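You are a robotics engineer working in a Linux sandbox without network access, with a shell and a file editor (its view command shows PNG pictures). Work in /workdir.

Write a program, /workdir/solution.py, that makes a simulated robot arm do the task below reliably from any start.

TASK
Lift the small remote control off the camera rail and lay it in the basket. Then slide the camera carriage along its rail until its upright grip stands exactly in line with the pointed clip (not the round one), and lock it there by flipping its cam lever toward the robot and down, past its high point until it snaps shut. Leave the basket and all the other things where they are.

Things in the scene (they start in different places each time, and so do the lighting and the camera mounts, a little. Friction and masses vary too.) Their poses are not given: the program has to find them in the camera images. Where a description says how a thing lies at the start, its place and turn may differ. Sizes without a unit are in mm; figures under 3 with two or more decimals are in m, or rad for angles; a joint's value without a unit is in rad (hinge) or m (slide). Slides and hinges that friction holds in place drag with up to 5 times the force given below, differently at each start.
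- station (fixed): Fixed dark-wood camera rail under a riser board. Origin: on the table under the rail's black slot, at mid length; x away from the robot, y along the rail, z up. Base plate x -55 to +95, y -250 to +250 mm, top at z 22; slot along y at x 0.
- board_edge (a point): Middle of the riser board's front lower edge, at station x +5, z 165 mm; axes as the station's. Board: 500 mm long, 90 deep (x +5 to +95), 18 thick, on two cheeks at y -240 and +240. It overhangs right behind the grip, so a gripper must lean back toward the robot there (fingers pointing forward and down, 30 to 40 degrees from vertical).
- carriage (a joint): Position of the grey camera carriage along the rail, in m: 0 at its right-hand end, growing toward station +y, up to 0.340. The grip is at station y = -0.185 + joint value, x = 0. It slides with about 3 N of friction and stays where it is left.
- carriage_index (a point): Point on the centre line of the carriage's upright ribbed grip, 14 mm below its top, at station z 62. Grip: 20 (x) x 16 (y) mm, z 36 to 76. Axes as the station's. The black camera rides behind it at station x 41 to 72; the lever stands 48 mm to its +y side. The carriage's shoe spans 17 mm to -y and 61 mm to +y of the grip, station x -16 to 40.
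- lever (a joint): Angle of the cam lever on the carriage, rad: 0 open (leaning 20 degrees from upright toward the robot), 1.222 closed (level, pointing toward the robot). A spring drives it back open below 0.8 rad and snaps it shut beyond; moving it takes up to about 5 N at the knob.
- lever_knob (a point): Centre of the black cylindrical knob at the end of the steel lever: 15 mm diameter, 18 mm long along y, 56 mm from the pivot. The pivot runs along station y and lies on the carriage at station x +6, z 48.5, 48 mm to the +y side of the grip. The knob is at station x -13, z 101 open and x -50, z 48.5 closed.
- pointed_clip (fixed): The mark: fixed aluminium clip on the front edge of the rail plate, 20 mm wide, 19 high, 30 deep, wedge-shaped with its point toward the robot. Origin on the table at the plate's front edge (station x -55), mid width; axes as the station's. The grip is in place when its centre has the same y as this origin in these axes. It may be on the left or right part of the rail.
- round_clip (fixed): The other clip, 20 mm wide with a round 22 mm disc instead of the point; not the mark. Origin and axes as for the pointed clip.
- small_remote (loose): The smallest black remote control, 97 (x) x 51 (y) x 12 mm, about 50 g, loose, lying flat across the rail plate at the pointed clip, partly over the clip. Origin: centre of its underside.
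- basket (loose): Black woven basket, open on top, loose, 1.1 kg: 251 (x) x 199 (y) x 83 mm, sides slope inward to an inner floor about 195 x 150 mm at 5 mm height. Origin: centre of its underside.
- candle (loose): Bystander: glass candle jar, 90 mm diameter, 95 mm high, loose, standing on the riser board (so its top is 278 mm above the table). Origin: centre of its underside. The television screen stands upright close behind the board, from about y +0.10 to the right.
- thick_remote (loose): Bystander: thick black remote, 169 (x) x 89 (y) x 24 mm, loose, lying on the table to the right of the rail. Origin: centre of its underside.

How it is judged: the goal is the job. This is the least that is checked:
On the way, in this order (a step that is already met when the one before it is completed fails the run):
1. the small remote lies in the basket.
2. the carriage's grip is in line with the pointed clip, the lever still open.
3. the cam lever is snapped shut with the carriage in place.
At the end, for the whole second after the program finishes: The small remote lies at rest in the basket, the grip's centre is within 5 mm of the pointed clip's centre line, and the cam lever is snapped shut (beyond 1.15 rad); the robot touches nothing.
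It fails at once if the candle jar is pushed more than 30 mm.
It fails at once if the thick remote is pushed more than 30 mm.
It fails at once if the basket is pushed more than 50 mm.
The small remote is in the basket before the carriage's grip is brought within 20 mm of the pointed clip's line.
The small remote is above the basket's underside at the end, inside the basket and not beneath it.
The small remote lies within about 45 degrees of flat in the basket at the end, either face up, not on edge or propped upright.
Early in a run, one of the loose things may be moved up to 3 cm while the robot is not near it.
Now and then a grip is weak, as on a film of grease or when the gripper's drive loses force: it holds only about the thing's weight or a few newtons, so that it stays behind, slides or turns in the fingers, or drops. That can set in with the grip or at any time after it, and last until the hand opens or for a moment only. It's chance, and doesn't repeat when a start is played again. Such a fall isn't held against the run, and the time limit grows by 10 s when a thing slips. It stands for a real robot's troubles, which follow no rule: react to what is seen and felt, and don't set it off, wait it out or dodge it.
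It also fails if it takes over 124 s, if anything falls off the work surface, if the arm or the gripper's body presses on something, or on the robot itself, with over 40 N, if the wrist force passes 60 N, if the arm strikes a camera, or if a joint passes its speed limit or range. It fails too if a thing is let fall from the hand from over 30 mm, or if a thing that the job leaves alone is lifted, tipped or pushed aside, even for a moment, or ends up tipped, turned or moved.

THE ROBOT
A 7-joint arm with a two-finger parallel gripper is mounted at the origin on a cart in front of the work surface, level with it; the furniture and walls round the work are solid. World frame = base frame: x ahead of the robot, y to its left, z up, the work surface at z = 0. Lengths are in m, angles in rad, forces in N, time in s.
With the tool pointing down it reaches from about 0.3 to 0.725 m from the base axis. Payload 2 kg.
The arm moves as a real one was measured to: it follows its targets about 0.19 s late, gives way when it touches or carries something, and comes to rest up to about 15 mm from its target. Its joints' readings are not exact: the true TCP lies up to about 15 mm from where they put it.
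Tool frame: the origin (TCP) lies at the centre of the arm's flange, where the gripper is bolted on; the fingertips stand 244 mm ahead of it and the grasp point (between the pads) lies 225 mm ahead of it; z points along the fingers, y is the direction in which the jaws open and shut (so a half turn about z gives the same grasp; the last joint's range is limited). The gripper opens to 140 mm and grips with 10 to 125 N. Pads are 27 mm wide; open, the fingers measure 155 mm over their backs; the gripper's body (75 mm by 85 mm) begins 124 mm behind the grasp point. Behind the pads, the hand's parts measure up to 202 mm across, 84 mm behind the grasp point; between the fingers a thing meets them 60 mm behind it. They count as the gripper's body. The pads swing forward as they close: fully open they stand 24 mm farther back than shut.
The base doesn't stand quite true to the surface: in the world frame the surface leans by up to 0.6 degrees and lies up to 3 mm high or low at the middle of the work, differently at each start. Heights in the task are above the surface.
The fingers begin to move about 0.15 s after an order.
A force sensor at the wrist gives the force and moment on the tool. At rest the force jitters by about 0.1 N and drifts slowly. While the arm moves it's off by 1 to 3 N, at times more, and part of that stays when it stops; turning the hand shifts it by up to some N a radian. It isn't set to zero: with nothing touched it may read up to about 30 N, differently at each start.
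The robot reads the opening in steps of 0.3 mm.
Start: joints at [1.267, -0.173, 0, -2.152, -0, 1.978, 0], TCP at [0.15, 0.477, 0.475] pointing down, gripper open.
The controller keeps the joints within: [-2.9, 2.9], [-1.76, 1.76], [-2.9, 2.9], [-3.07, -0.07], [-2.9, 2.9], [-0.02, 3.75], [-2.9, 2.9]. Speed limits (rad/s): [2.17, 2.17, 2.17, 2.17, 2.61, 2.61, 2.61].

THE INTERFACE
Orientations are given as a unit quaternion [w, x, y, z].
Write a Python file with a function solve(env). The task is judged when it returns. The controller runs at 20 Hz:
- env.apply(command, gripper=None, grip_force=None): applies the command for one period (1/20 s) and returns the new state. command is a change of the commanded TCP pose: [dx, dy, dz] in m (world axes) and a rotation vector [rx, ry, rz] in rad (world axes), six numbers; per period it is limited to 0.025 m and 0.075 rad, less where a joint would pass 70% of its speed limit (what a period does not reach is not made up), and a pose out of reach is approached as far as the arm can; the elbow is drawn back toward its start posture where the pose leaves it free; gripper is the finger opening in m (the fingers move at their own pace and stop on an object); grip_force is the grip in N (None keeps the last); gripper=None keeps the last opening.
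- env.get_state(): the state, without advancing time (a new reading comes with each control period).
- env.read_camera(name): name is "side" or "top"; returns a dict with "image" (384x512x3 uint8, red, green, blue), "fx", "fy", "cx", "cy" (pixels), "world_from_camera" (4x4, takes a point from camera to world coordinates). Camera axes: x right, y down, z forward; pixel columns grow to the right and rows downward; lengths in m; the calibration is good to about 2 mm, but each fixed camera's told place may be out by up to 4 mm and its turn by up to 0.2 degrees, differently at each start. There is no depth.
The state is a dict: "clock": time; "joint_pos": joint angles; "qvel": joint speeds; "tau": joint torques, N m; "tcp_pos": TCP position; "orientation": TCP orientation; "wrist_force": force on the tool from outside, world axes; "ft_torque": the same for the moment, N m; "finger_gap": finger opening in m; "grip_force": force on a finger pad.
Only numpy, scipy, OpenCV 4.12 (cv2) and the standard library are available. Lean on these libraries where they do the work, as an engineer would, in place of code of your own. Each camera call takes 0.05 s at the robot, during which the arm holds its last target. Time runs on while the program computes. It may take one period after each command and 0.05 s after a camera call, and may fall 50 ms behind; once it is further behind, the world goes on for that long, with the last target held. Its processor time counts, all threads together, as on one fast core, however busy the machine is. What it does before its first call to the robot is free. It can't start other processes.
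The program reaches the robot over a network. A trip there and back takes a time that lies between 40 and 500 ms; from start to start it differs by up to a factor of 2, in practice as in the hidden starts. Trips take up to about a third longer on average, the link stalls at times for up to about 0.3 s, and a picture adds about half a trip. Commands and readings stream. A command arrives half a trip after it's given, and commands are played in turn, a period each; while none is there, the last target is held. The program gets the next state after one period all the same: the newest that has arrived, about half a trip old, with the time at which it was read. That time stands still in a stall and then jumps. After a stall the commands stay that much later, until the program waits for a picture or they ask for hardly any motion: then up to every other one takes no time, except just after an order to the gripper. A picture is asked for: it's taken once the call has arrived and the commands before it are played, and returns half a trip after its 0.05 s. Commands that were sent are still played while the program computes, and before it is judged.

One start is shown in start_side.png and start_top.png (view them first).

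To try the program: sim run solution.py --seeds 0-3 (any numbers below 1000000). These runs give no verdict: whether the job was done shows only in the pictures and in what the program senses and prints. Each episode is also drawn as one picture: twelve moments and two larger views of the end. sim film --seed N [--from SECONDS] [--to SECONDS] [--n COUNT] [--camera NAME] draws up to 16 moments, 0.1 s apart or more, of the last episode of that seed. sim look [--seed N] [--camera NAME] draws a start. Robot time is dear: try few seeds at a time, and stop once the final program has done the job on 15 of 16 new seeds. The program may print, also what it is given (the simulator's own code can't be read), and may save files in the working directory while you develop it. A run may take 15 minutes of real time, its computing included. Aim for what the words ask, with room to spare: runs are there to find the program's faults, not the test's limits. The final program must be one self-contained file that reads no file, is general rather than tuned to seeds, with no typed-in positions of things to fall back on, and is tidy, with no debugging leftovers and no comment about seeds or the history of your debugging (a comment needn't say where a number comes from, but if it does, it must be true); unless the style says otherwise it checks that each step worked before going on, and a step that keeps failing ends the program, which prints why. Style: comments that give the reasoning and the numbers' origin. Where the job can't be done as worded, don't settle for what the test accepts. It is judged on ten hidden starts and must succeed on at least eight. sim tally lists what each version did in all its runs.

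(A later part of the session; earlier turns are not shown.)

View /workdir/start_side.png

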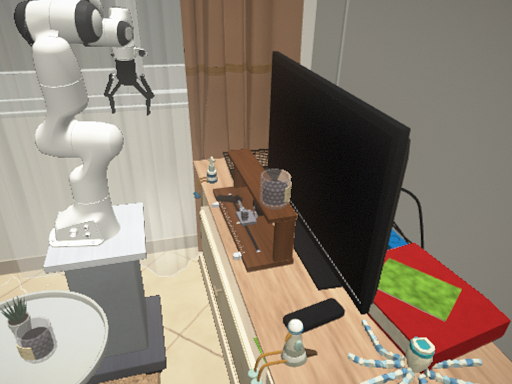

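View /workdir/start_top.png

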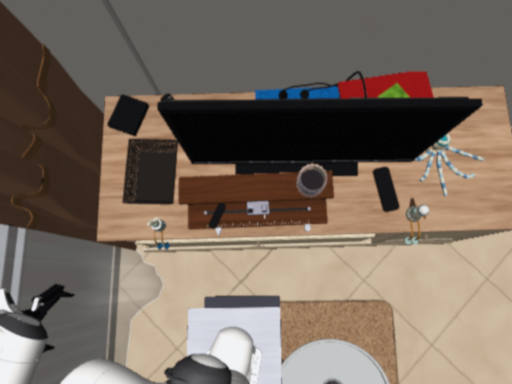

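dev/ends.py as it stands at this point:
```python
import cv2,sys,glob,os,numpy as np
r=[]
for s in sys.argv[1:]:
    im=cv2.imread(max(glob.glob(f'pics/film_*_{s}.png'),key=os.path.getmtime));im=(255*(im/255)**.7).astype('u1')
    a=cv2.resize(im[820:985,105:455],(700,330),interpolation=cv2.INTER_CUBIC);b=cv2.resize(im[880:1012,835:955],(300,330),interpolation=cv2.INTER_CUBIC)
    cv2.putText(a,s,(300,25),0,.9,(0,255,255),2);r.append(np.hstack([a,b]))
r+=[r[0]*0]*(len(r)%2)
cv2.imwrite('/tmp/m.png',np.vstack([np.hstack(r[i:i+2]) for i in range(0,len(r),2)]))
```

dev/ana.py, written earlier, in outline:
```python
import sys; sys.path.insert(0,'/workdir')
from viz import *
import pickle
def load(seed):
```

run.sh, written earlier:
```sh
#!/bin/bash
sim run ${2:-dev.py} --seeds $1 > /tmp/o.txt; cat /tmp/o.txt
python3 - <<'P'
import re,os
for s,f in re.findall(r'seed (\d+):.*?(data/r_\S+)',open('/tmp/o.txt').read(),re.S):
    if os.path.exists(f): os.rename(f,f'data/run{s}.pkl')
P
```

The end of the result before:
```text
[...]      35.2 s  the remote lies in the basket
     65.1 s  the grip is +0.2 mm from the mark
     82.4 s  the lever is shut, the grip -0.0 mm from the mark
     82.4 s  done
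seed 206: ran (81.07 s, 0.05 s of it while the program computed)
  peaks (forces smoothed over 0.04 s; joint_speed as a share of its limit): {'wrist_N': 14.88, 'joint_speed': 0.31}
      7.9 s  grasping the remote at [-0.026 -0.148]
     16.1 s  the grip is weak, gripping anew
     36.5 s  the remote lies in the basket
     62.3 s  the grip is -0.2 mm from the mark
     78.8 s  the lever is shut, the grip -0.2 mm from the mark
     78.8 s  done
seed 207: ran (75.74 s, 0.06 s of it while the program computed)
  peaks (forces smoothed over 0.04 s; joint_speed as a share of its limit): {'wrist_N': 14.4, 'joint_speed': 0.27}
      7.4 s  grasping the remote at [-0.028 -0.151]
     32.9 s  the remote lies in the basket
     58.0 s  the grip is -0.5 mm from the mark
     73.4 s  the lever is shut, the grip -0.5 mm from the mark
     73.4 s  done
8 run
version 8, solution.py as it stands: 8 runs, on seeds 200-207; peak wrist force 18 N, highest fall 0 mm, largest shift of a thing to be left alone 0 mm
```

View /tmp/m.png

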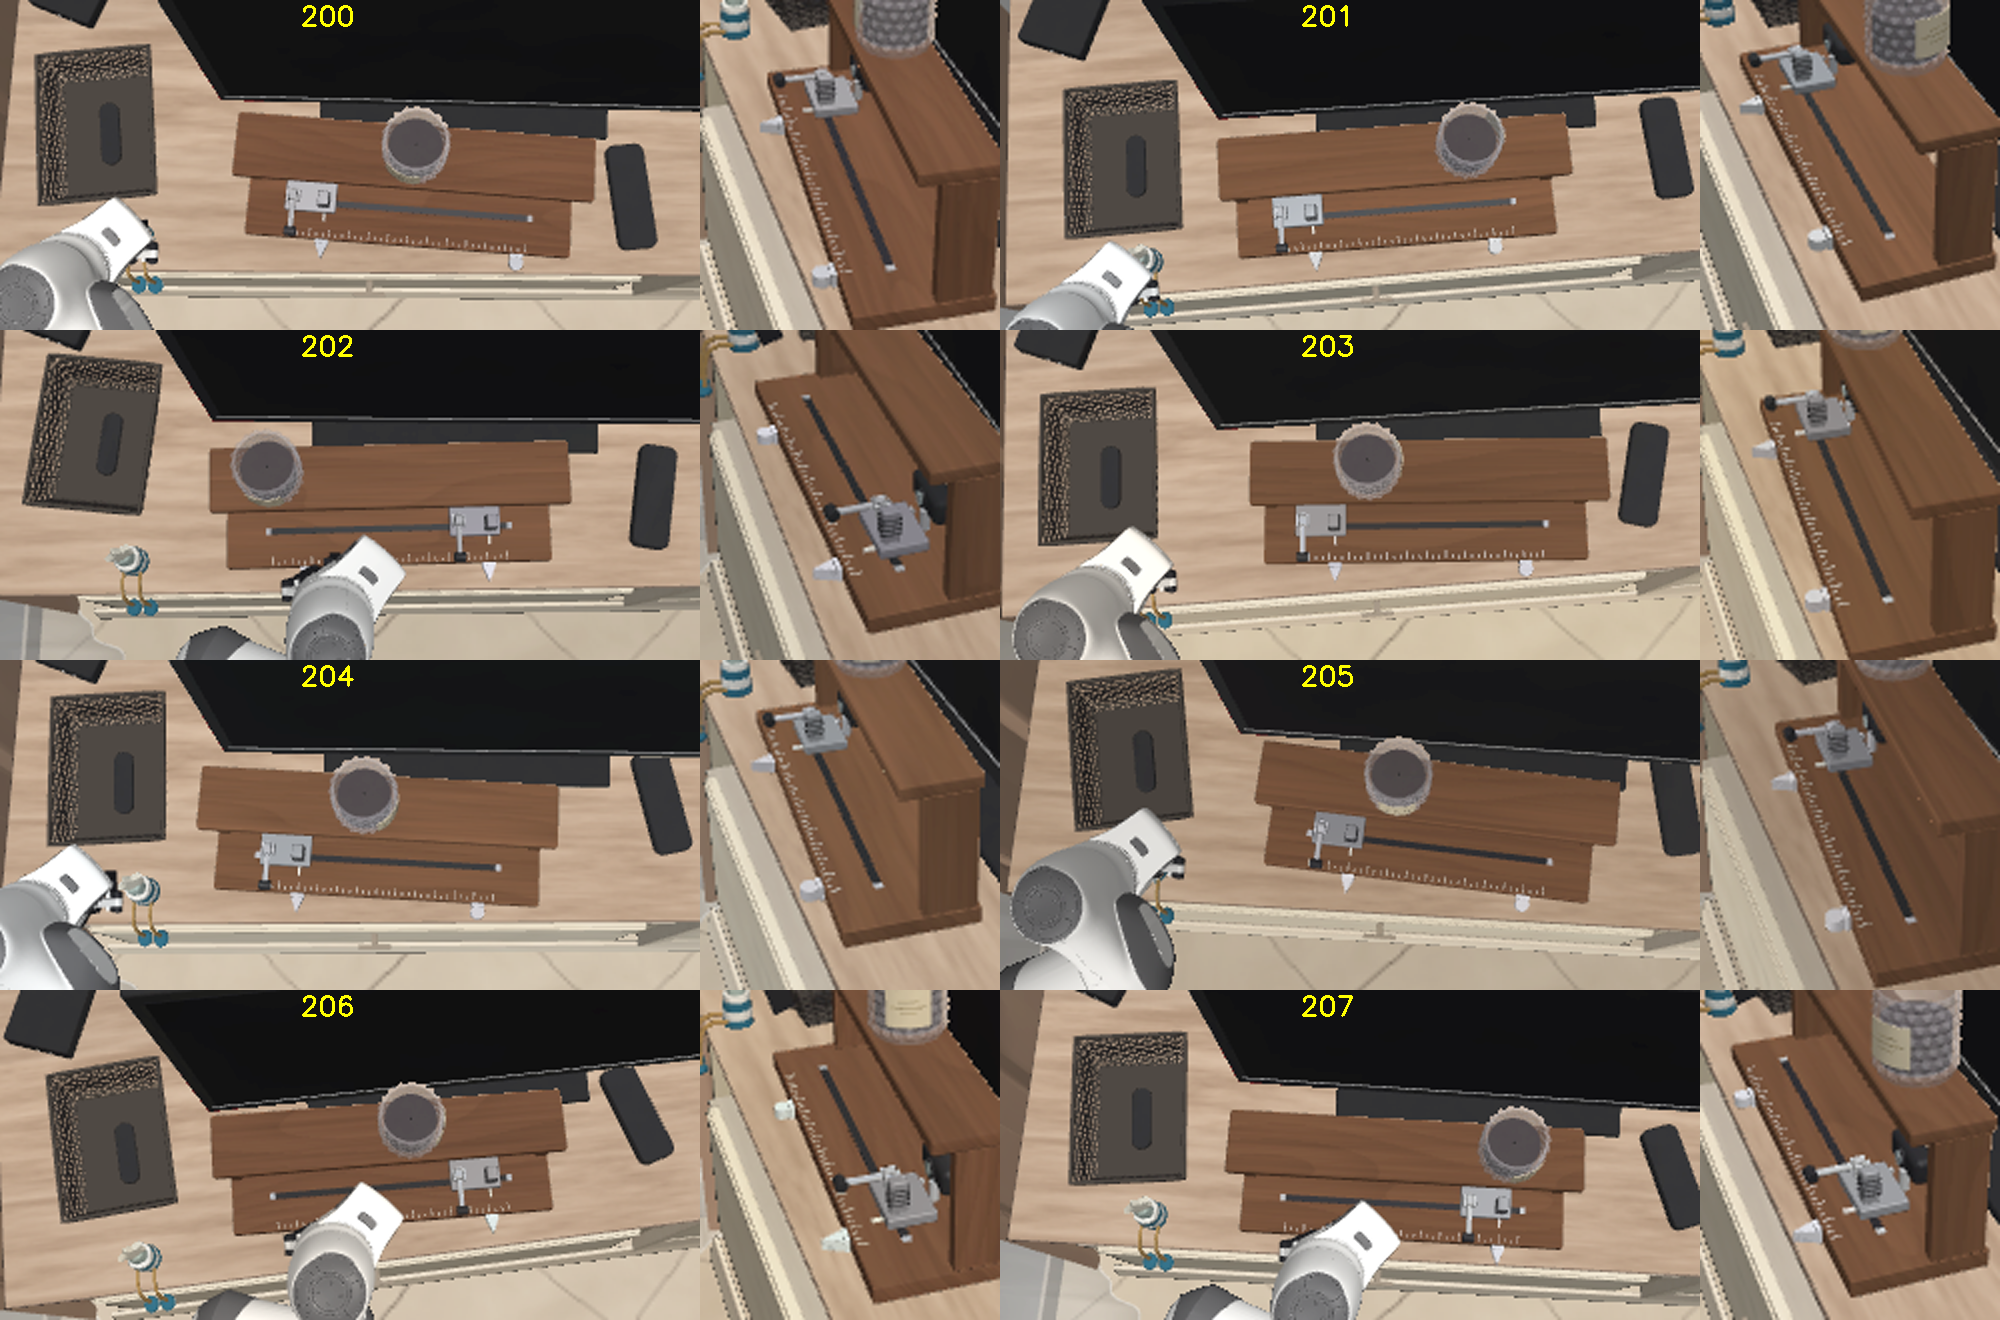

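```bash
cd /workdir; sim run solution.py --seeds 208-215 | grep -v -e drawn -e printed; sim tally | tail -1; python3 dev/ends.py 208 209 210 211 212 213 214 215; rm -rf __pycache__
```

View /tmp/m.png

```text
seed 208: ran (78.4 s, 0.07 s of it while the program computed)
  peaks (forces smoothed over 0.04 s; joint_speed as a share of its limit): {'wrist_N': 12.94, 'joint_speed': 0.35}
      7.5 s  grasping the remote at [-0.022 -0.169]
     35.4 s  the remote lies in the basket
     60.7 s  the grip is +1.4 mm from the mark
     76.0 s  the lever is shut, the grip +1.4 mm from the mark
     76.0 s  done
seed 209: ran (80.6 s, 0.09 s of it while the program computed)
  peaks (forces smoothed over 0.04 s; joint_speed as a share of its limit): {'wrist_N': 14.56, 'joint_speed': 0.27}
      8.4 s  grasping the remote at [-0.022 -0.162]
     35.2 s  the remote lies in the basket
     62.2 s  the grip is -0.7 mm from the mark
     78.2 s  the lever is shut, the grip -0.9 mm from the mark
     78.2 s  done
seed 210: ran (82.13 s, 0.06 s of it while the program computed)
  peaks (forces smoothed over 0.04 s; joint_speed as a share of its limit): {'wrist_N': 9.96, 'joint_speed': 0.35}
      8.0 s  grasping the remote at [-0.012 -0.158]
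     35.3 s  the remote lies in the basket
     62.0 s  the grip is +0.4 mm from the mark
     79.6 s  the lever is shut, the grip +0.4 mm from the mark
     79.6 s  done
seed 211: ran (76.68 s, 0.07 s of it while the program computed)
  peaks (forces smoothed over 0.04 s; joint_speed as a share of its limit): {'wrist_N': 15.16, 'joint_speed': 0.34}
      8.3 s  grasping the remote at [-0.017  0.143]
     32.0 s  the remote lies in the basket
     58.1 s  the grip is +0.1 mm from the mark
     74.1 s  the lever is shut, the grip -0.4 mm from the mark
     74.1 s  done
seed 212: stopped at 124.01 s: out of time (124.01 s, 0.05 s of it while the program computed)
  peaks (forces smoothed over 0.04 s; joint_speed as a share of its limit): {'wrist_N': 14.1, 'joint_speed': 0.34}
      8.0 s  grasping the remote at [-0.018 -0.163]
     36.6 s  the remote lies in the basket
     73.1 s  the grip is -8.3 mm from the mark
     79.3 s  the hand met something at [-0.021 -0.169  0.134]
     83.7 s  the grip is -8.3 mm from the mark
    111.0 s  the grip is -0.7 mm from the mark
seed 213: ran (76.28 s, 0.05 s of it while the program computed)
  peaks (forces smoothed over 0.04 s; joint_speed as a share of its limit): {'wrist_N': 16.45, 'joint_speed': 0.33}
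      7.7 s  grasping the remote at [-0.02   0.136]
     31.6 s  the remote lies in the basket
     58.2 s  the grip is -1.3 mm from the mark
     74.0 s  the lever is shut, the grip -1.3 mm from the mark
     74.0 s  done
seed 214: ran (117.63 s, 0.06 s of it while the program computed)
  peaks (forces smoothed over 0.04 s; joint_speed as a share of its limit): {'wrist_N': 12.72, 'joint_speed': 0.37}
      8.2 s  grasping the remote at [-0.024 -0.154]
     17.6 s  the grip is weak, gripping anew
     39.2 s  the remote lies in the basket
     65.5 s  the grip is -1.2 mm from the mark
     82.5 s  the lever is open, the grip -1.1 mm from the mark
     98.6 s  the lever is open, the grip -1.2 mm from the mark
    114.8 s  the lever is open, the grip -1.2 mm from the mark
    Stopped: the lever did not snap shut in three tries
seed 215: ran (82.49 s, 0.05 s of it while the program computed)
  peaks (forces smoothed over 0.04 s; joint_speed as a share of its limit): {'wrist_N': 19.55, 'joint_speed': 0.32}
      8.7 s  grasping the remote at [-0.016  0.125]
     34.5 s  the remote lies in the basket
     63.0 s  the grip is -1.1 mm from the mark
     79.7 s  the lever is shut, the grip -1.0 mm from the mark
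     79.7 s  done
8 run
version 8, solution.py as it stands: 16 runs, on seeds 200-215; peak wrist force 20 N, highest fall 0 mm, largest shift of a thing to be left alone 0 mm
```

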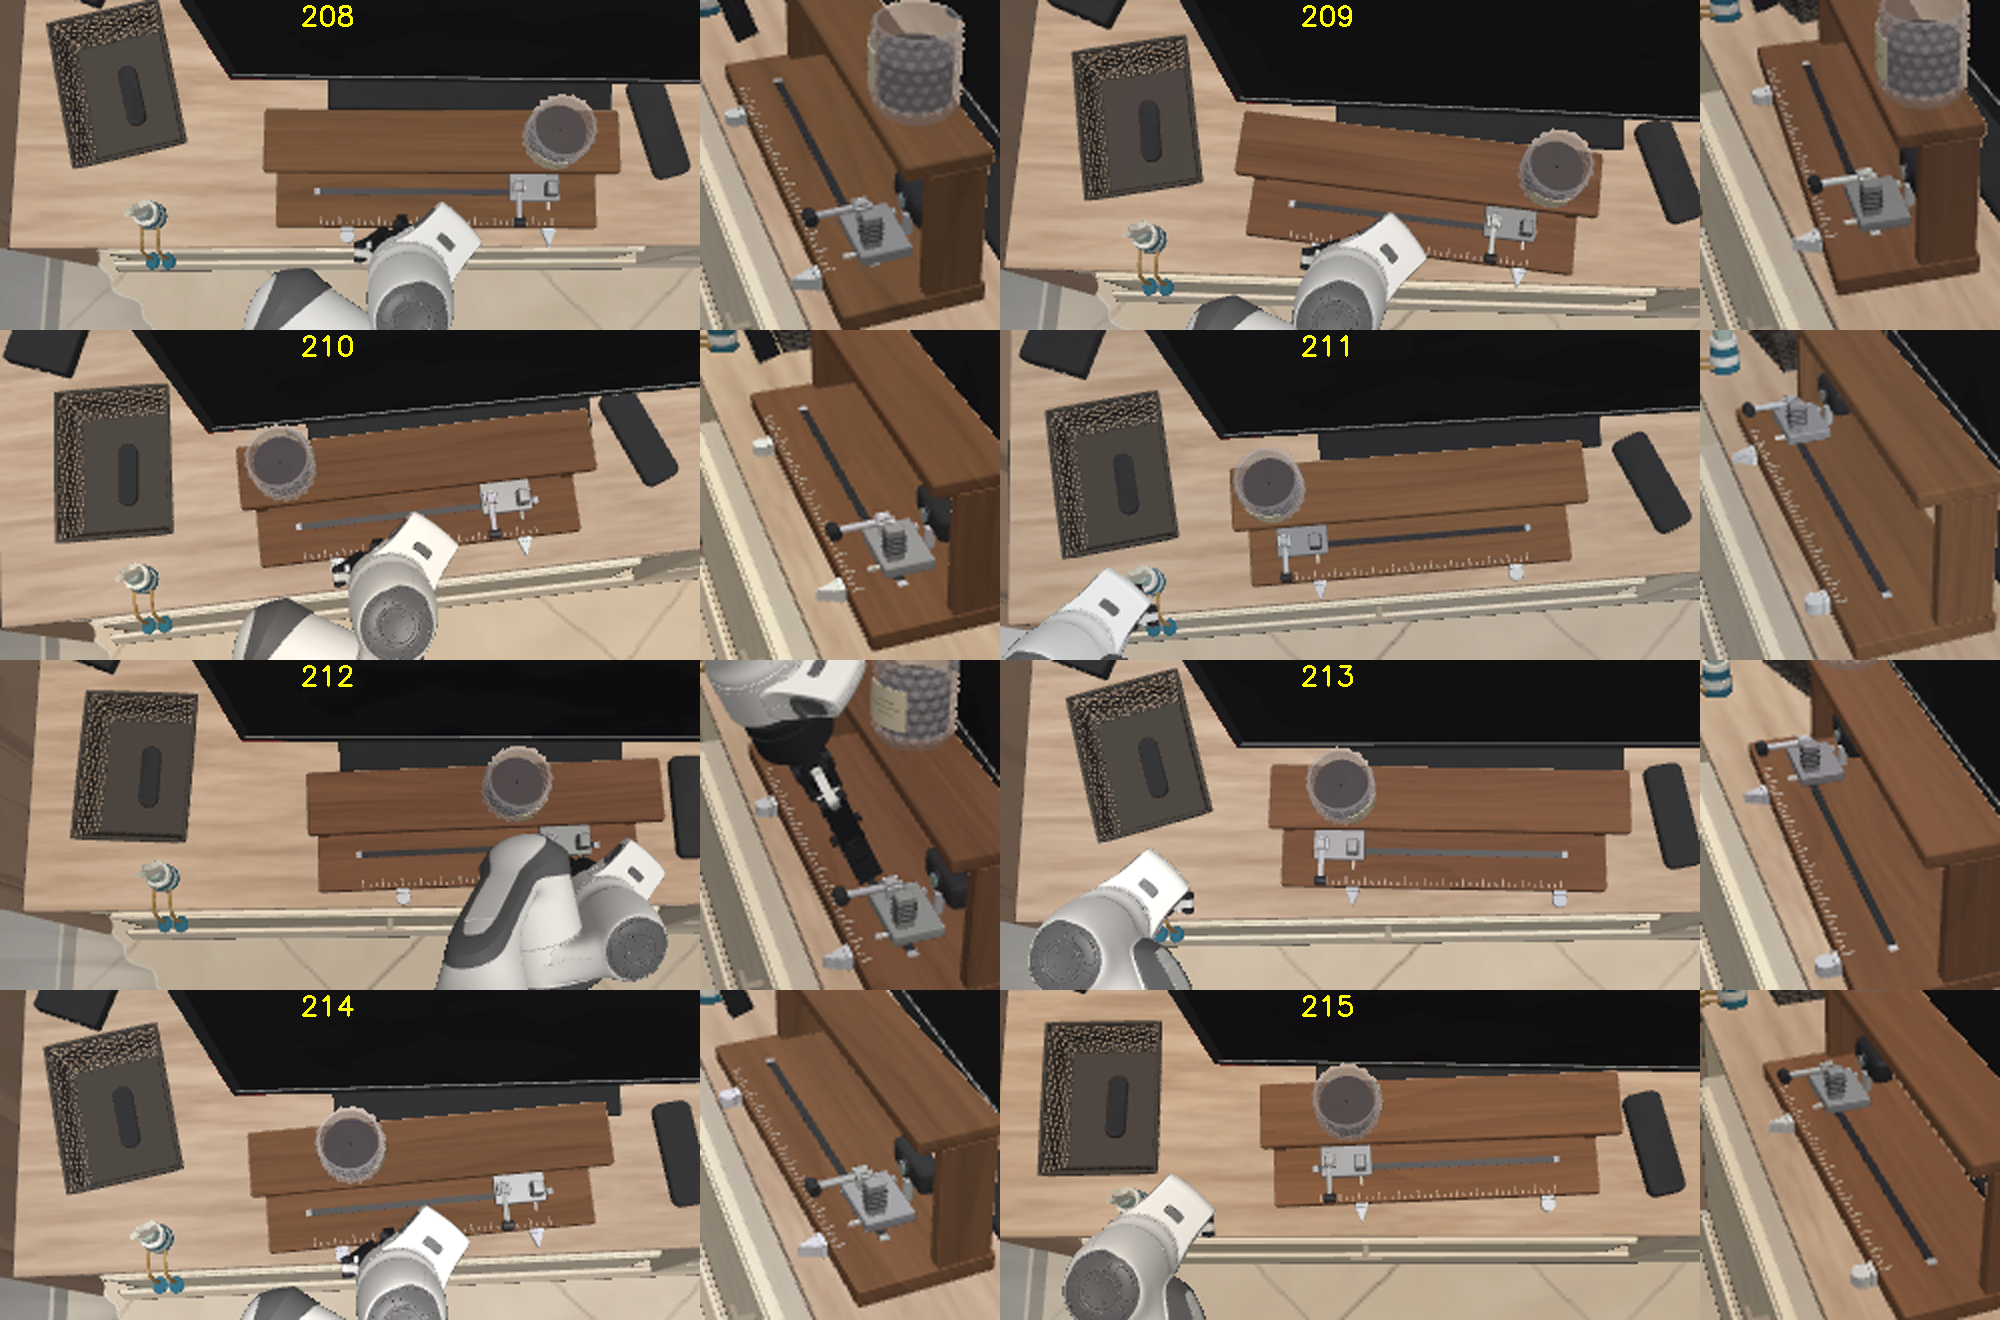

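```bash
cd /workdir; cp dev/dev.py dev/run.sh .; ln -s dev/data data; sed -i 's/>121/>86/' dev.py; ./run.sh 212,214 | cut -c1-150 | grep -v '^      *[Fr~]'; export PYTHONPATH=/workdir/dev; python3 - <<'E'
from ana import *
L,I,top,side,W=load(212);r=[];mark=None
for n,c,k in I:
    s=L[min(k,len(L)-1)][2];t=tip(s,W)[0]
    if n=='top' and t[0]<-.09 and t[1]>.3: e=View(c,top.pose);print('mark',find_mark(e)*1e3,find_carriage(e)*1e3)
    if n=='top' and .011<s['finger_gap']<.018:
        y=t[1];v=View(c,top.pose);print(s['clock'],y*1e3,[round(1e3*(find_held_carriage(v,e,y+o,.01)-y),1) for o in (0,.005,.01)],s['joint_pos'])
        im=v.plan(np.arange(.06,-.08,-.0005),np.arange(y+.12,y-.08,-.0005),.033)[...,::-1].astype('u1').copy()
        for x in (.020,.026): cv2.line(im,(0,int((.06-x)*2000)),(400,int((.06-x)*2000)),(0,255,0))
        r.append(im[:280,:400])
r=(r+[r[0]*0]*4)[:4]
L,I,top,side,W=load(214);q=[]
for n,c,k in [x for x in I if L[min(x[2],len(L)-1)][2]['clock']>72][:2]:
    v=View(c,(top if n=='top' else side).pose)
    if n=='top': y=find_carriage(v)
    uv=v.project([knob_centre(y,a) for a in (LEVER_SHUT,LEVER_OPEN)]);u0,v0=uv[0].astype(int)-(40,20)
    im=cv2.resize(c['image'][v0:v0+40,u0:u0+80,::-1],None,fx=10,fy=10,interpolation=cv2.INTER_CUBIC)
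    for p in uv: cv2.circle(im,tuple(((p-(u0,v0)+.5)*10).astype(int).tolist()),4,(0,255,0))
    print(n,lookup(v.image[...,0],uv),v.wood_level());q.append(im)
cv2.imwrite('/tmp/m.png',np.vstack([np.hstack(r),np.hstack(q)]))
E
python3 dev/ana.py 212 75 81 5
```

View /tmp/m.png

```text
seed 212: ran (78.98 s, 0.12 s of it while the program computed)
  peaks (forces smoothed over 0.04 s; joint_speed as a share of its limit): {'wrist_N': 29.65, 'joint_speed': 0.32}
  printed:
      8.0 s  grasping the remote at [-0.018 -0.163]
     36.6 s  the remote lies in the basket
     64.6 s  the grip is -12.7 mm from the mark
     73.5 s  the hand met something at [-0.022 -0.175  0.134]
    Stopped: the hand met something at [-0.036 -0.116  0.126]
    data/r_1799219153.132.pkl
seed 214: ran (87.73 s, 0.07 s of it while the program computed)
  peaks (forces smoothed over 0.04 s; joint_speed as a share of its limit): {'wrist_N': 13.5, 'joint_speed': 0.37}
  printed:
      8.4 s  grasping the remote at [-0.024 -0.154]
     37.1 s  the remote lies in the basket
     63.1 s  the grip is -0.8 mm from the mark
     79.9 s  the lever is open, the grip -0.8 mm from the mark
    Traceback (most recent call last):
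    RuntimeError: late
    
    data/r_1799219155.225.pkl
seed 212 drawn, picture: /workdir/pics/film_73_212.png
seed 214 drawn, picture: /workdir/pics/film_73_214.png
2 run
Traceback (most recent call last):
  File "<stdin>", line 1, in <module>
  File "/workdir/dev/ana.py", line 2, in <module>
    from viz import *
  File "/workdir/dev/viz.py", line 2, in <module>
    from solution import *
  File "/workdir/solution.py", line 10, in <module>
    import cv2
ModuleNotFoundError: No module named 'cv2'
Traceback (most recent call last):
  File "/workdir/dev/ana.py", line 2, in <module>
    from viz import *
  File "/workdir/dev/viz.py", line 2, in <module>
    from solution import *
  File "/workdir/solution.py", line 10, in <module>
    import cv2
ModuleNotFoundError: No module named 'cv2'
```

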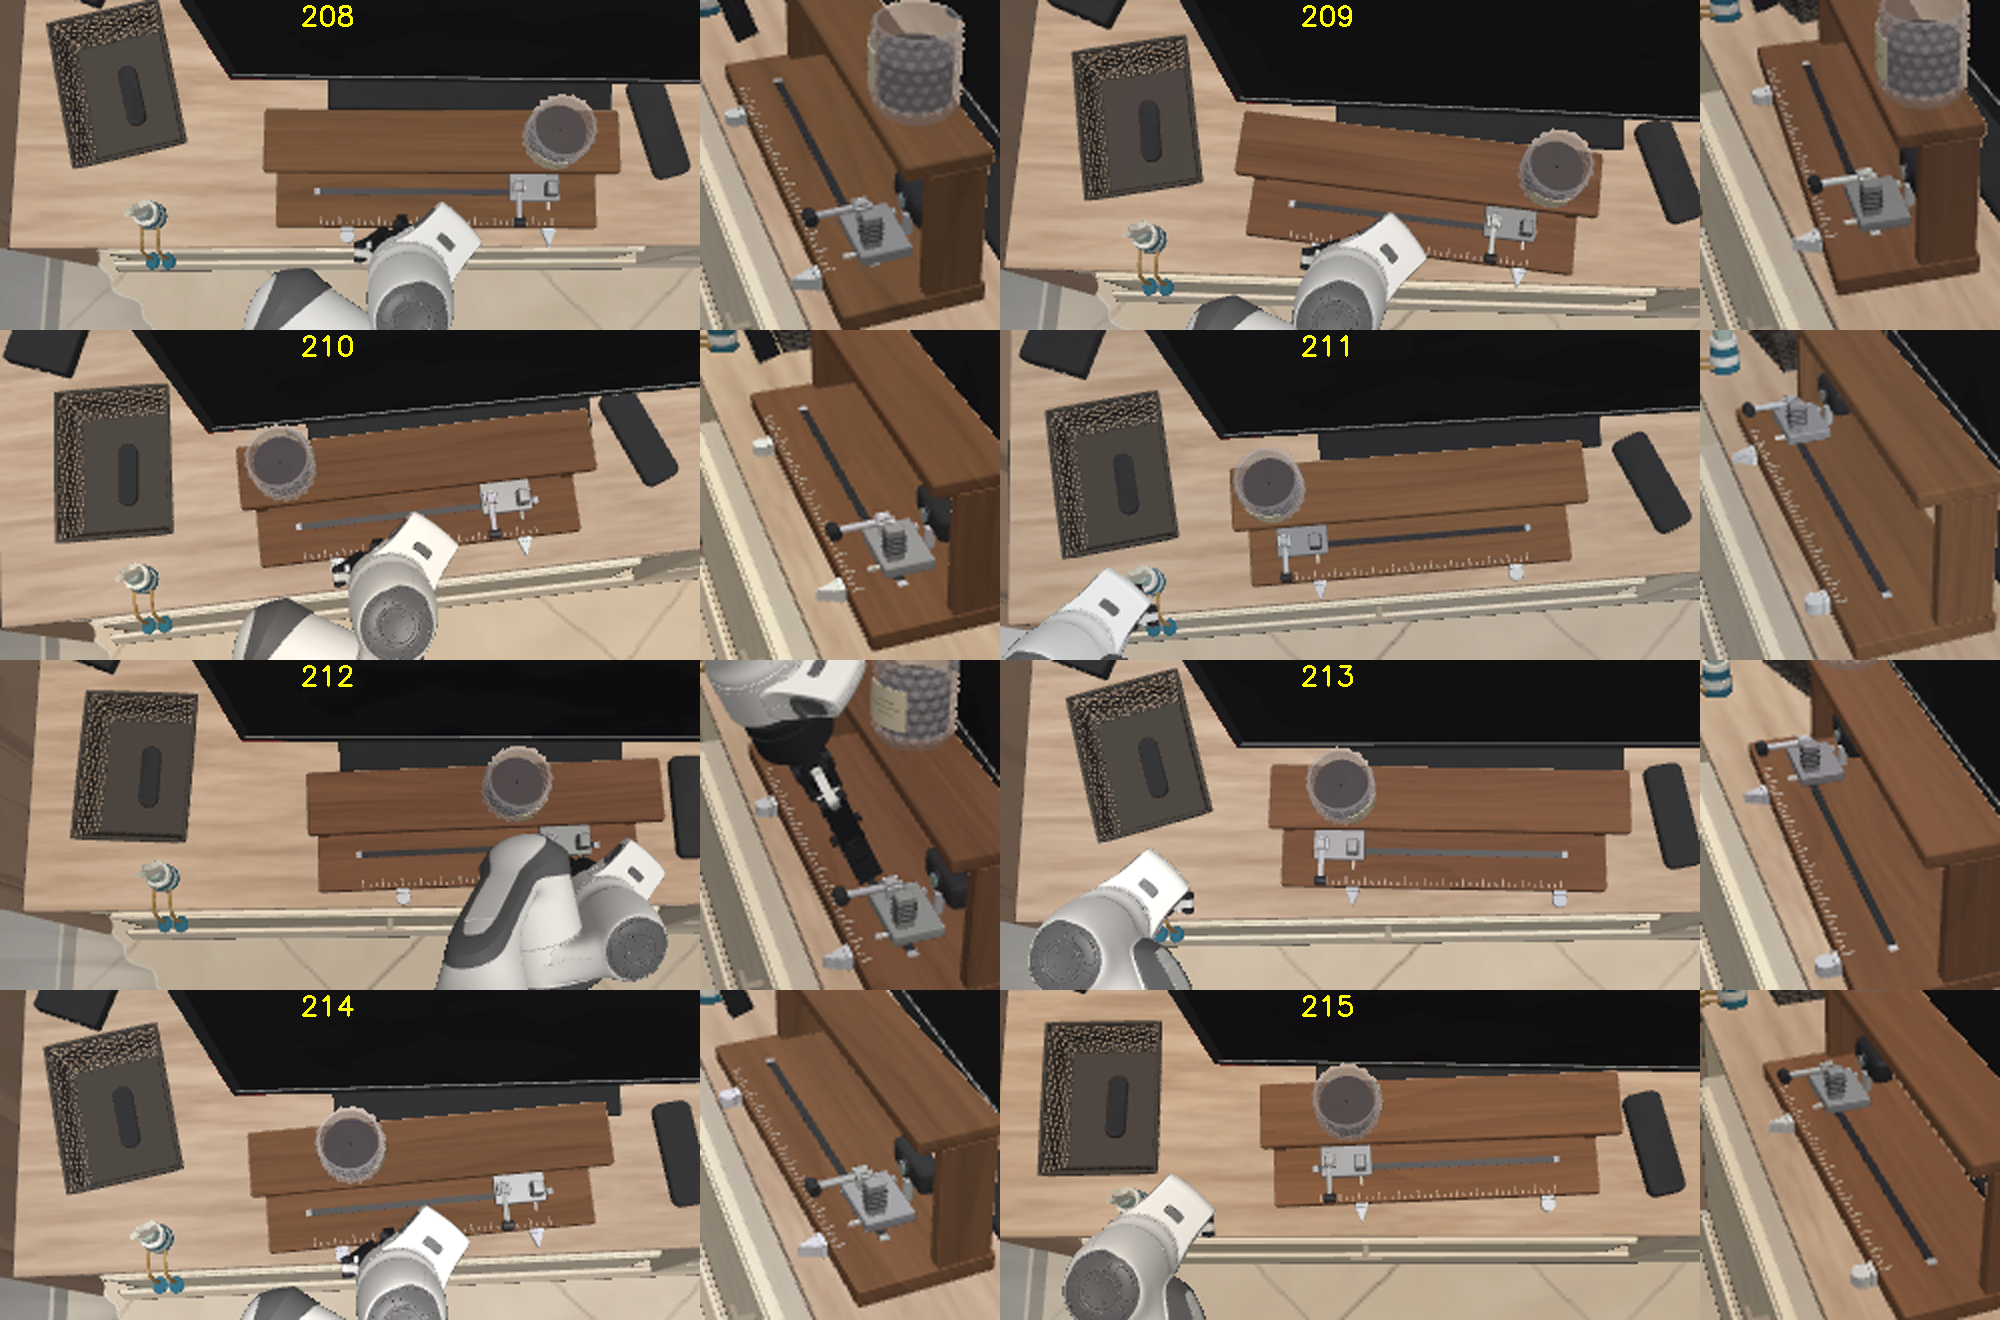

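```bash
cd /workdir/dev; python3 - <<'E'
from ana import *
L,I,top,side,W=load(212);r=[];mark=None
for n,c,k in I:
    s=L[min(k,len(L)-1)][2];t=tip(s,W)[0]
    if n=='top' and t[0]<-.09 and t[1]>.3: e=View(c,top.pose);print('mark',find_mark(e)*1e3,find_carriage(e)*1e3)
    if n=='top' and .011<s['finger_gap']<.018:
        y=t[1];v=View(c,top.pose);print(s['clock'],y*1e3,[round(1e3*(find_held_carriage(v,e,y+o,.01)-y),1) for o in (0,.005,.01)],s['joint_pos'])
        im=v.plan(np.arange(.06,-.08,-.0005),np.arange(y+.12,y-.08,-.0005),.033)[...,::-1].astype('u1').copy()
        for x in (.020,.026): cv2.line(im,(0,int((.06-x)*2000)),(400,int((.06-x)*2000)),(0,255,0))
        r.append(im[:280,:400])
r=(r+[r[0]*0]*4)[:4]
L,I,top,side,W=load(214);q=[]
for n,c,k in [x for x in I if L[min(x[2],len(L)-1)][2]['clock']>72][:2]:
    v=View(c,(top if n=='top' else side).pose)
    if n=='top': y=find_carriage(v)
    uv=v.project([knob_centre(y,a) for a in (LEVER_SHUT,LEVER_OPEN)]);u0,v0=uv[0].astype(int)-(40,20)
    im=cv2.resize(c['image'][v0:v0+40,u0:u0+80,::-1],None,fx=10,fy=10,interpolation=cv2.INTER_CUBIC)
    for p in uv: cv2.circle(im,tuple(((p-(u0,v0)+.5)*10).astype(int).tolist()),4,(0,255,0))
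    print(n,lookup(v.image[...,0],uv),v.wood_level());q.append(im)
cv2.imwrite('/tmp/n.png',np.vstack([np.hstack(r),np.hstack(q)]))
E
python3 ana.py 212 47 61 8;  echo; python3 ana.py 212 68 77 6; python3 ana.py 212
```

View /tmp/n.png

```text
mark 118.60262807799467 -28.368624145976536
mark -158.66936745715213 -28.348824088108017
55.0167 -157.51428045639494 [np.float64(0.0), np.float64(5.0), np.float64(22.4)] [-0.8  0.2  0.  -2.2  0.5  2.6 -1.2]
58.4833 -178.44599521441023 [np.float64(14.1), np.float64(5.0), np.float64(10.0)] [-0.9  0.3  0.1 -2.1  0.5  2.6 -1.2]
top [ 61.7 172.8] 90.09082
side [ 67.1 119.3] 116.06445
47.42 [ -2.8 -40.2  84.3] [-14.3 -32.4 106.7] [  -0.1  -19.4 -179.6] F [0. 0. 0.] gap 34.1 0 -0.33 -0.11 -0.23 -2.53 0.39 2.67 -0.94
47.79 [  2.  -40.1  69.3] [-10.3 -33.8  92.9] [  -0.1  -19.4 -179.6] F [ 1.   1.1 -0.4] gap 34.1 0 -0.35 -0.07 -0.21 -2.53 0.43 2.70 -0.97
48.20 [  3.1 -40.4  64.7] [ -5.1 -34.   77.7] [  -0.1  -19.4 -179.6] F [ 0.   0.4 -0.8] gap 34.1 0 -0.36 -0.02 -0.18 -2.52 0.49 2.73 -1.02
48.62 [  3.2 -40.6  64.7] [ -1.7 -34.3  65.3] [  -0.   -19.3 -179.5] F [ 0.6  0.7 -1.1] gap 34.1 0 -0.38 0.02 -0.15 -2.51 0.53 2.76 -1.04
48.96 [  3.2 -40.3  64.7] [ -1.2 -35.5  65.2] [  -0.   -19.3 -179.6] F [ 0.3  0.1 -0.6] gap 34.1 0 -0.40 0.02 -0.13 -2.50 0.53 2.76 -1.05
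49.38 [  3.2 -40.3  64.7] [ -0.9 -35.2  65.3] [  -0.   -19.3 -179.5] F [ 0.2  0.4 -0.4] gap 34.1 0 -0.42 0.02 -0.11 -2.50 0.53 2.76 -1.05
49.83 [  3.2 -40.3  64.7] [ -0.9 -34.1  65.5] [   0.1  -19.3 -179.4] F [-3.5  2.6  2.8] gap 13.6 45 -0.44 0.02 -0.09 -2.50 0.53 2.75 -1.05
50.23 [  3.2 -43.3  64.7] [ -0.9 -34.2  65.5] [   0.1  -19.3 -179.4] F [-3.   2.8  2.8] gap 13.6 45 -0.45 0.02 -0.08 -2.50 0.53 2.75 -1.05
50.58 [  3.2 -68.3  64.7] [ -0.9 -34.2  65.5] [   0.   -19.4 -179.4] F [-3.   3.   2.7] gap 13.6 45 -0.46 0.02 -0.07 -2.50 0.53 2.75 -1.05
51.01 [  3.2 -96.3  64.7] [ -1.  -34.9  65.6] [   0.3  -19.4 -179.3] F [-1.6 10.1  3.1] gap 13.6 46 -0.48 0.02 -0.06 -2.50 0.53 2.75 -1.06
51.42 [   3.2 -124.3   64.7] [ -1.4 -50.   65.5] [   0.4  -19.1 -178.4] F [-2.5 11.9  2.4] gap 13.6 49 -0.52 0.05 -0.06 -2.45 0.54 2.70 -1.10
51.83 [   3.2 -152.3   64.7] [ -2.  -78.4  65.6] [   0.3  -19.1 -178.3] F [-2.  12.7  3.2] gap 13.6 49 -0.57 0.09 -0.06 -2.39 0.54 2.67 -1.14
52.22 [   3.2 -163.6   64.7] [  -2.5 -105.4   65.6] [   0.1  -19.2 -178.1] F [-2.5 12.3  2.3] gap 13.6 49 -0.61 0.13 -0.06 -2.33 0.54 2.64 -1.17
52.63 [   3.2 -163.6   64.7] [  -2.8 -128.9   65.6] [  -0.1  -19.4 -178. ] F [-5.4 11.8  4.2] gap 13.6 50 -0.66 0.17 -0.04 -2.27 0.54 2.61 -1.20
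53.03 [   3.2 -164.1   64.7] [  -2.8 -130.9   65.6] [  -0.2  -19.5 -177.9] F [-4.9 11.9  4. ] gap 13.6 50 -0.69 0.18 -0.03 -2.27 0.54 2.61 -1.20
53.39 [   3.2 -183.7   64.7] [  -2.8 -130.9   65.6] [  -0.   -19.5 -177.9] F [-4.7 11.7  3.8] gap 13.6 50 -0.70 0.18 -0.01 -2.27 0.53 2.61 -1.20
53.78 [   3.2 -190.1   64.7] [  -2.9 -135.7   65.6] [  -0.   -19.5 -177.9] F [-5.  13.5  3.3] gap 13.6 50 -0.72 0.19 0.00 -2.25 0.52 2.60 -1.20
54.23 [   3.2 -190.1   64.7] [  -3.2 -156.6   65.6] [  -0.2  -19.4 -177.9] F [-5.6 12.   4.3] gap 13.6 50 -0.76 0.22 0.01 -2.20 0.51 2.58 -1.21
55.19 [   3.2 -196.    64.7] [  -3.2 -157.5   65.6] [   0.1  -19.5 -177.9] F [-5.  12.   3.9] gap 13.6 50 -0.79 0.22 0.04 -2.20 0.50 2.58 -1.21
55.58 [   3.2 -201.1   64.7] [  -3.2 -159.1   65.6] [   0.1  -19.4 -178. ] F [-4.7 12.6  3.6] gap 13.6 50 -0.79 0.23 0.04 -2.19 0.50 2.58 -1.21
55.99 [   3.2 -205.1   64.7] [  -3.3 -167.4   65.7] [  -0.   -19.4 -178. ] F [-5.  11.9  4.6] gap 13.6 50 -0.81 0.24 0.05 -2.17 0.49 2.57 -1.21
56.38 [   3.2 -209.8   64.7] [  -3.3 -169.8   65.7] [   0.1  -19.4 -178. ] F [-4.9 12.7  3.9] gap 13.6 50 -0.82 0.24 0.06 -2.17 0.48 2.57 -1.21
56.78 [   3.2 -209.3   64.7] [  -3.4 -175.9   65.7] [   0.   -19.4 -178. ] F [-4.8 12.6  4.3] gap 13.6 50 -0.84 0.26 0.07 -2.15 0.47 2.56 -1.21
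57.12 [   3.2 -210.9   64.7] [  -3.4 -176.9   65.7] [   0.1  -19.4 -178. ] F [-4.7 11.8  4.1] gap 13.6 50 -0.85 0.26 0.07 -2.15 0.47 2.56 -1.21
57.58 [   3.2 -211.2   64.7] [  -3.4 -177.4   65.7] [   0.2  -19.4 -178. ] F [-4.9 12.4  4.3] gap 13.6 50 -0.86 0.26 0.08 -2.15 0.47 2.56 -1.21
57.98 [   3.2 -211.    64.7] [  -3.4 -178.5   65.7] [   0.3  -19.4 -178.1] F [-5.1 12.2  4.1] gap 13.6 50 -0.86 0.26 0.09 -2.14 0.47 2.56 -1.21
58.84 [   3.2 -203.5   64.7] [  -3.4 -178.4   65.7] [   0.3  -19.4 -178.1] F [-5.  12.3  4.4] gap 13.6 50 -0.87 0.26 0.09 -2.14 0.46 2.56 -1.21
59.24 [   3.2 -189.8   64.7] [  -3.3 -178.3   65.7] [   0.4  -19.4 -178.1] F [-6.2 10.4  3.5] gap 13.6 50 -0.87 0.26 0.10 -2.14 0.46 2.56 -1.21
59.64 [   3.2 -189.6   64.7] [  -3.3 -177.8   65.5] [   0.4  -19.4 -178.1] F [-6.9  6.6  5.3] gap 13.6 50 -0.88 0.26 0.10 -2.14 0.46 2.56 -1.21
60.04 [   3.2 -189.6   64.7] [   1.6 -182.4   66.2] [   0.7  -19.9 -179.3] F [-0.2 -0.3 -0.8] gap 30.0 0 -0.88 0.26 0.11 -2.15 0.46 2.59 -1.21
60.42 [   3.1 -189.5   65.1] [   2.  -183.2   66.6] [   0.7  -19.9 -179.5] F [ 0.1  0.2 -0.7] gap 34.1 0 -0.88 0.26 0.11 -2.15 0.46 2.59 -1.21
60.82 [  -4.2 -185.    80.4] [   1.9 -183.3   66.6] [   0.7  -19.9 -179.5] F [ 0.1  0.3 -0.8] gap 34.1 0 -0.88 0.26 0.11 -2.15 0.46 2.59 -1.21

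68.21 [ -29.7 -136.6  149.8] [ -35.7 -131.7  148.9] [  -0.2  -25.1 -179.4] F [0. 0. 0.] gap 34.1 0 -0.70 -0.07 -0.09 -2.38 0.58 2.53 -1.27
68.53 [ -29.7 -136.6  149.8] [ -34.9 -131.1  149. ] [  -0.1  -25.1 -179.4] F [ 0.  -0.   0.4] gap 34.1 0 -0.70 -0.07 -0.09 -2.38 0.58 2.53 -1.27
69.78 [ -26.6 -139.2  145.7] [ -33.8 -130.3  149.2] [  -0.   -25.2 -179.4] F [-0.3  0.1  0.7] gap 34.1 0 -0.70 -0.07 -0.09 -2.38 0.58 2.53 -1.27
70.00 [ -15.9 -148.   131.8] [ -33.7 -130.2  149.2] [  -0.   -25.2 -179.4] F [-0.5 -0.1  0.5] gap 34.1 0 -0.70 -0.07 -0.09 -2.38 0.58 2.53 -1.27
70.30 [ -12.4 -152.5  128.9] [ -28.  -131.7  146.9] [   0.5  -24.7 -179.6] F [-0.8  0.8  0.3] gap 34.1 0 -0.70 -0.05 -0.08 -2.36 0.57 2.53 -1.26
70.67 [ -11.3 -154.6  121.4] [ -14.7 -143.1  132.3] [  0.7 -21.2 179.7] F [ 0.6 -0.2  0.6] gap 34.1 0 -0.70 0.03 -0.05 -2.29 0.47 2.53 -1.17
70.97 [ -11.2 -149.3  106. ] [ -10.3 -150.8  129. ] [  0.6 -20.8 179.6] F [-0.2 -0.5  0.6] gap 34.1 0 -0.70 0.06 -0.05 -2.26 0.46 2.53 -1.16
71.28 [  -9.4 -147.4   99.5] [ -11.5 -148.6  119. ] [   0.4  -20.2 -179.7] F [-0.3  0.1  0.1] gap 34.1 0 -0.71 0.08 -0.04 -2.25 0.46 2.53 -1.16
71.57 [  -8.9 -149.2   99.6] [ -11.2 -147.4  115.1] [   0.5  -20.  -179.7] F [-4.9  1.3 10.2] gap 34.1 6 -0.72 0.08 -0.03 -2.26 0.46 2.53 -1.16
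71.88 [ -11.5 -145.6   98.9] [ -11.2 -147.4  115.1] [   0.5  -20.1 -179.6] F [-5.   1.3  9.4] gap 34.1 5 -0.73 0.08 -0.02 -2.26 0.46 2.53 -1.16
72.17 [  -9.5 -144.7   91.8] [ -11.2 -147.4  115.1] [   0.4  -20.1 -179.6] F [-4.7  1.3  9.6] gap 34.1 5 -0.73 0.08 -0.02 -2.26 0.46 2.53 -1.16
72.47 [  -8.2 -144.9   86.4] [ -11.1 -147.3  115. ] [   0.4  -20.1 -179.7] F [-6.4  1.6 13.2] gap 34.1 7 -0.74 0.08 -0.01 -2.26 0.46 2.54 -1.16
72.76 [  -9.6 -142.5   84.6] [ -11.  -147.3  114.8] [   0.5  -20.2 -179.8] F [-8.9  2.9 17.7] gap 34.1 10 -0.74 0.08 -0.00 -2.26 0.46 2.54 -1.16
73.07 [  -8.1 -141.6   78.1] [ -11.1 -147.2  114.8] [   0.3  -20.3 -179.8] F [-9.4  2.8 19.4] gap 34.1 11 -0.75 0.08 0.00 -2.26 0.46 2.54 -1.16
73.38 [  -7.3 -141.2   73. ] [ -11.1 -147.1  114.8] [  0.2 -20.5 179.9] F [-10.5   2.2  22.1] gap 34.1 12 -0.75 0.08 0.01 -2.27 0.46 2.55 -1.16
73.63 [  -7.4 -140.6   71.9] [ -11.1 -147.1  114.7] [  0.  -20.6 179.9] F [-12.    2.7  25.1] gap 34.1 14 -0.76 0.08 0.01 -2.27 0.47 2.56 -1.16
73.97 [  -7.4 -140.6   71.9] [ -11.1 -147.1  114.7] [ -0.  -20.8 179.9] F [-13.    3.1  27.1] gap 34.1 15 -0.76 0.08 0.02 -2.28 0.47 2.56 -1.16
74.26 [  -7.6 -140.7   72.3] [ -11.1 -147.   114.7] [ -0.  -20.9 179.8] F [-12.9   2.9  26.8] gap 34.1 15 -0.77 0.07 0.02 -2.28 0.47 2.56 -1.16
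74.57 [ -10.7 -141.5   83.4] [ -11.1 -147.1  114.7] [ -0.  -20.9 179.8] F [-12.7   3.   26.8] gap 34.1 15 -0.77 0.07 0.03 -2.28 0.47 2.57 -1.16
74.84 [ -15.7 -142.8  100.7] [ -11.2 -147.1  114.8] [ -0.  -20.9 179.8] F [-11.2   2.9  23.9] gap 34.1 13 -0.77 0.07 0.03 -2.28 0.47 2.57 -1.16
75.14 [ -19.4 -143.8  113.6] [ -11.3 -147.3  115.3] [ -0.  -20.9 179.8] F [-7.1  1.6 14.7] gap 34.1 8 -0.78 0.07 0.03 -2.28 0.47 2.57 -1.16
75.47 [ -19.7 -143.9  114.7] [ -11.4 -147.5  115.8] [ -0.  -20.9 179.8] F [-2.7  0.8  5.2] gap 34.1 3 -0.78 0.07 0.03 -2.28 0.47 2.57 -1.16
75.75 [ -19.7 -143.9  114.7] [ -11.5 -147.6  115.9] [  0.  -20.9 179.7] F [-1.2  0.8  2.9] gap 34.1 1 -0.78 0.07 0.03 -2.28 0.47 2.57 -1.16
76.04 [ -19.7 -143.9  114.7] [ -11.5 -147.6  115.9] [  0.  -20.9 179.7] F [-1.5  1.2  3. ] gap 34.1 1 -0.78 0.07 0.03 -2.28 0.47 2.57 -1.16
76.36 [ -28.  -131.6  103.2] [ -11.5 -147.6  115.9] [  0.  -20.9 179.7] F [-1.3  1.   3. ] gap 34.1 1 -0.78 0.07 0.03 -2.28 0.47 2.57 -1.16
76.64 [-38.7 -82.9 105.9] [ -11.7 -147.3  115.6] [  0.  -20.9 179.7] F [0.3 0.1 5.2] gap 34.1 2 -0.78 0.07 0.03 -2.28 0.47 2.57 -1.16
76.96 [-48.4 -30.2 112.9] [ -18.2 -138.8  113.1] [  0.3 -20.8 179. ] F [-0.5 -4.6  5.8] gap 34.1 2 -0.78 0.04 0.04 -2.33 0.47 2.59 -1.16
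```

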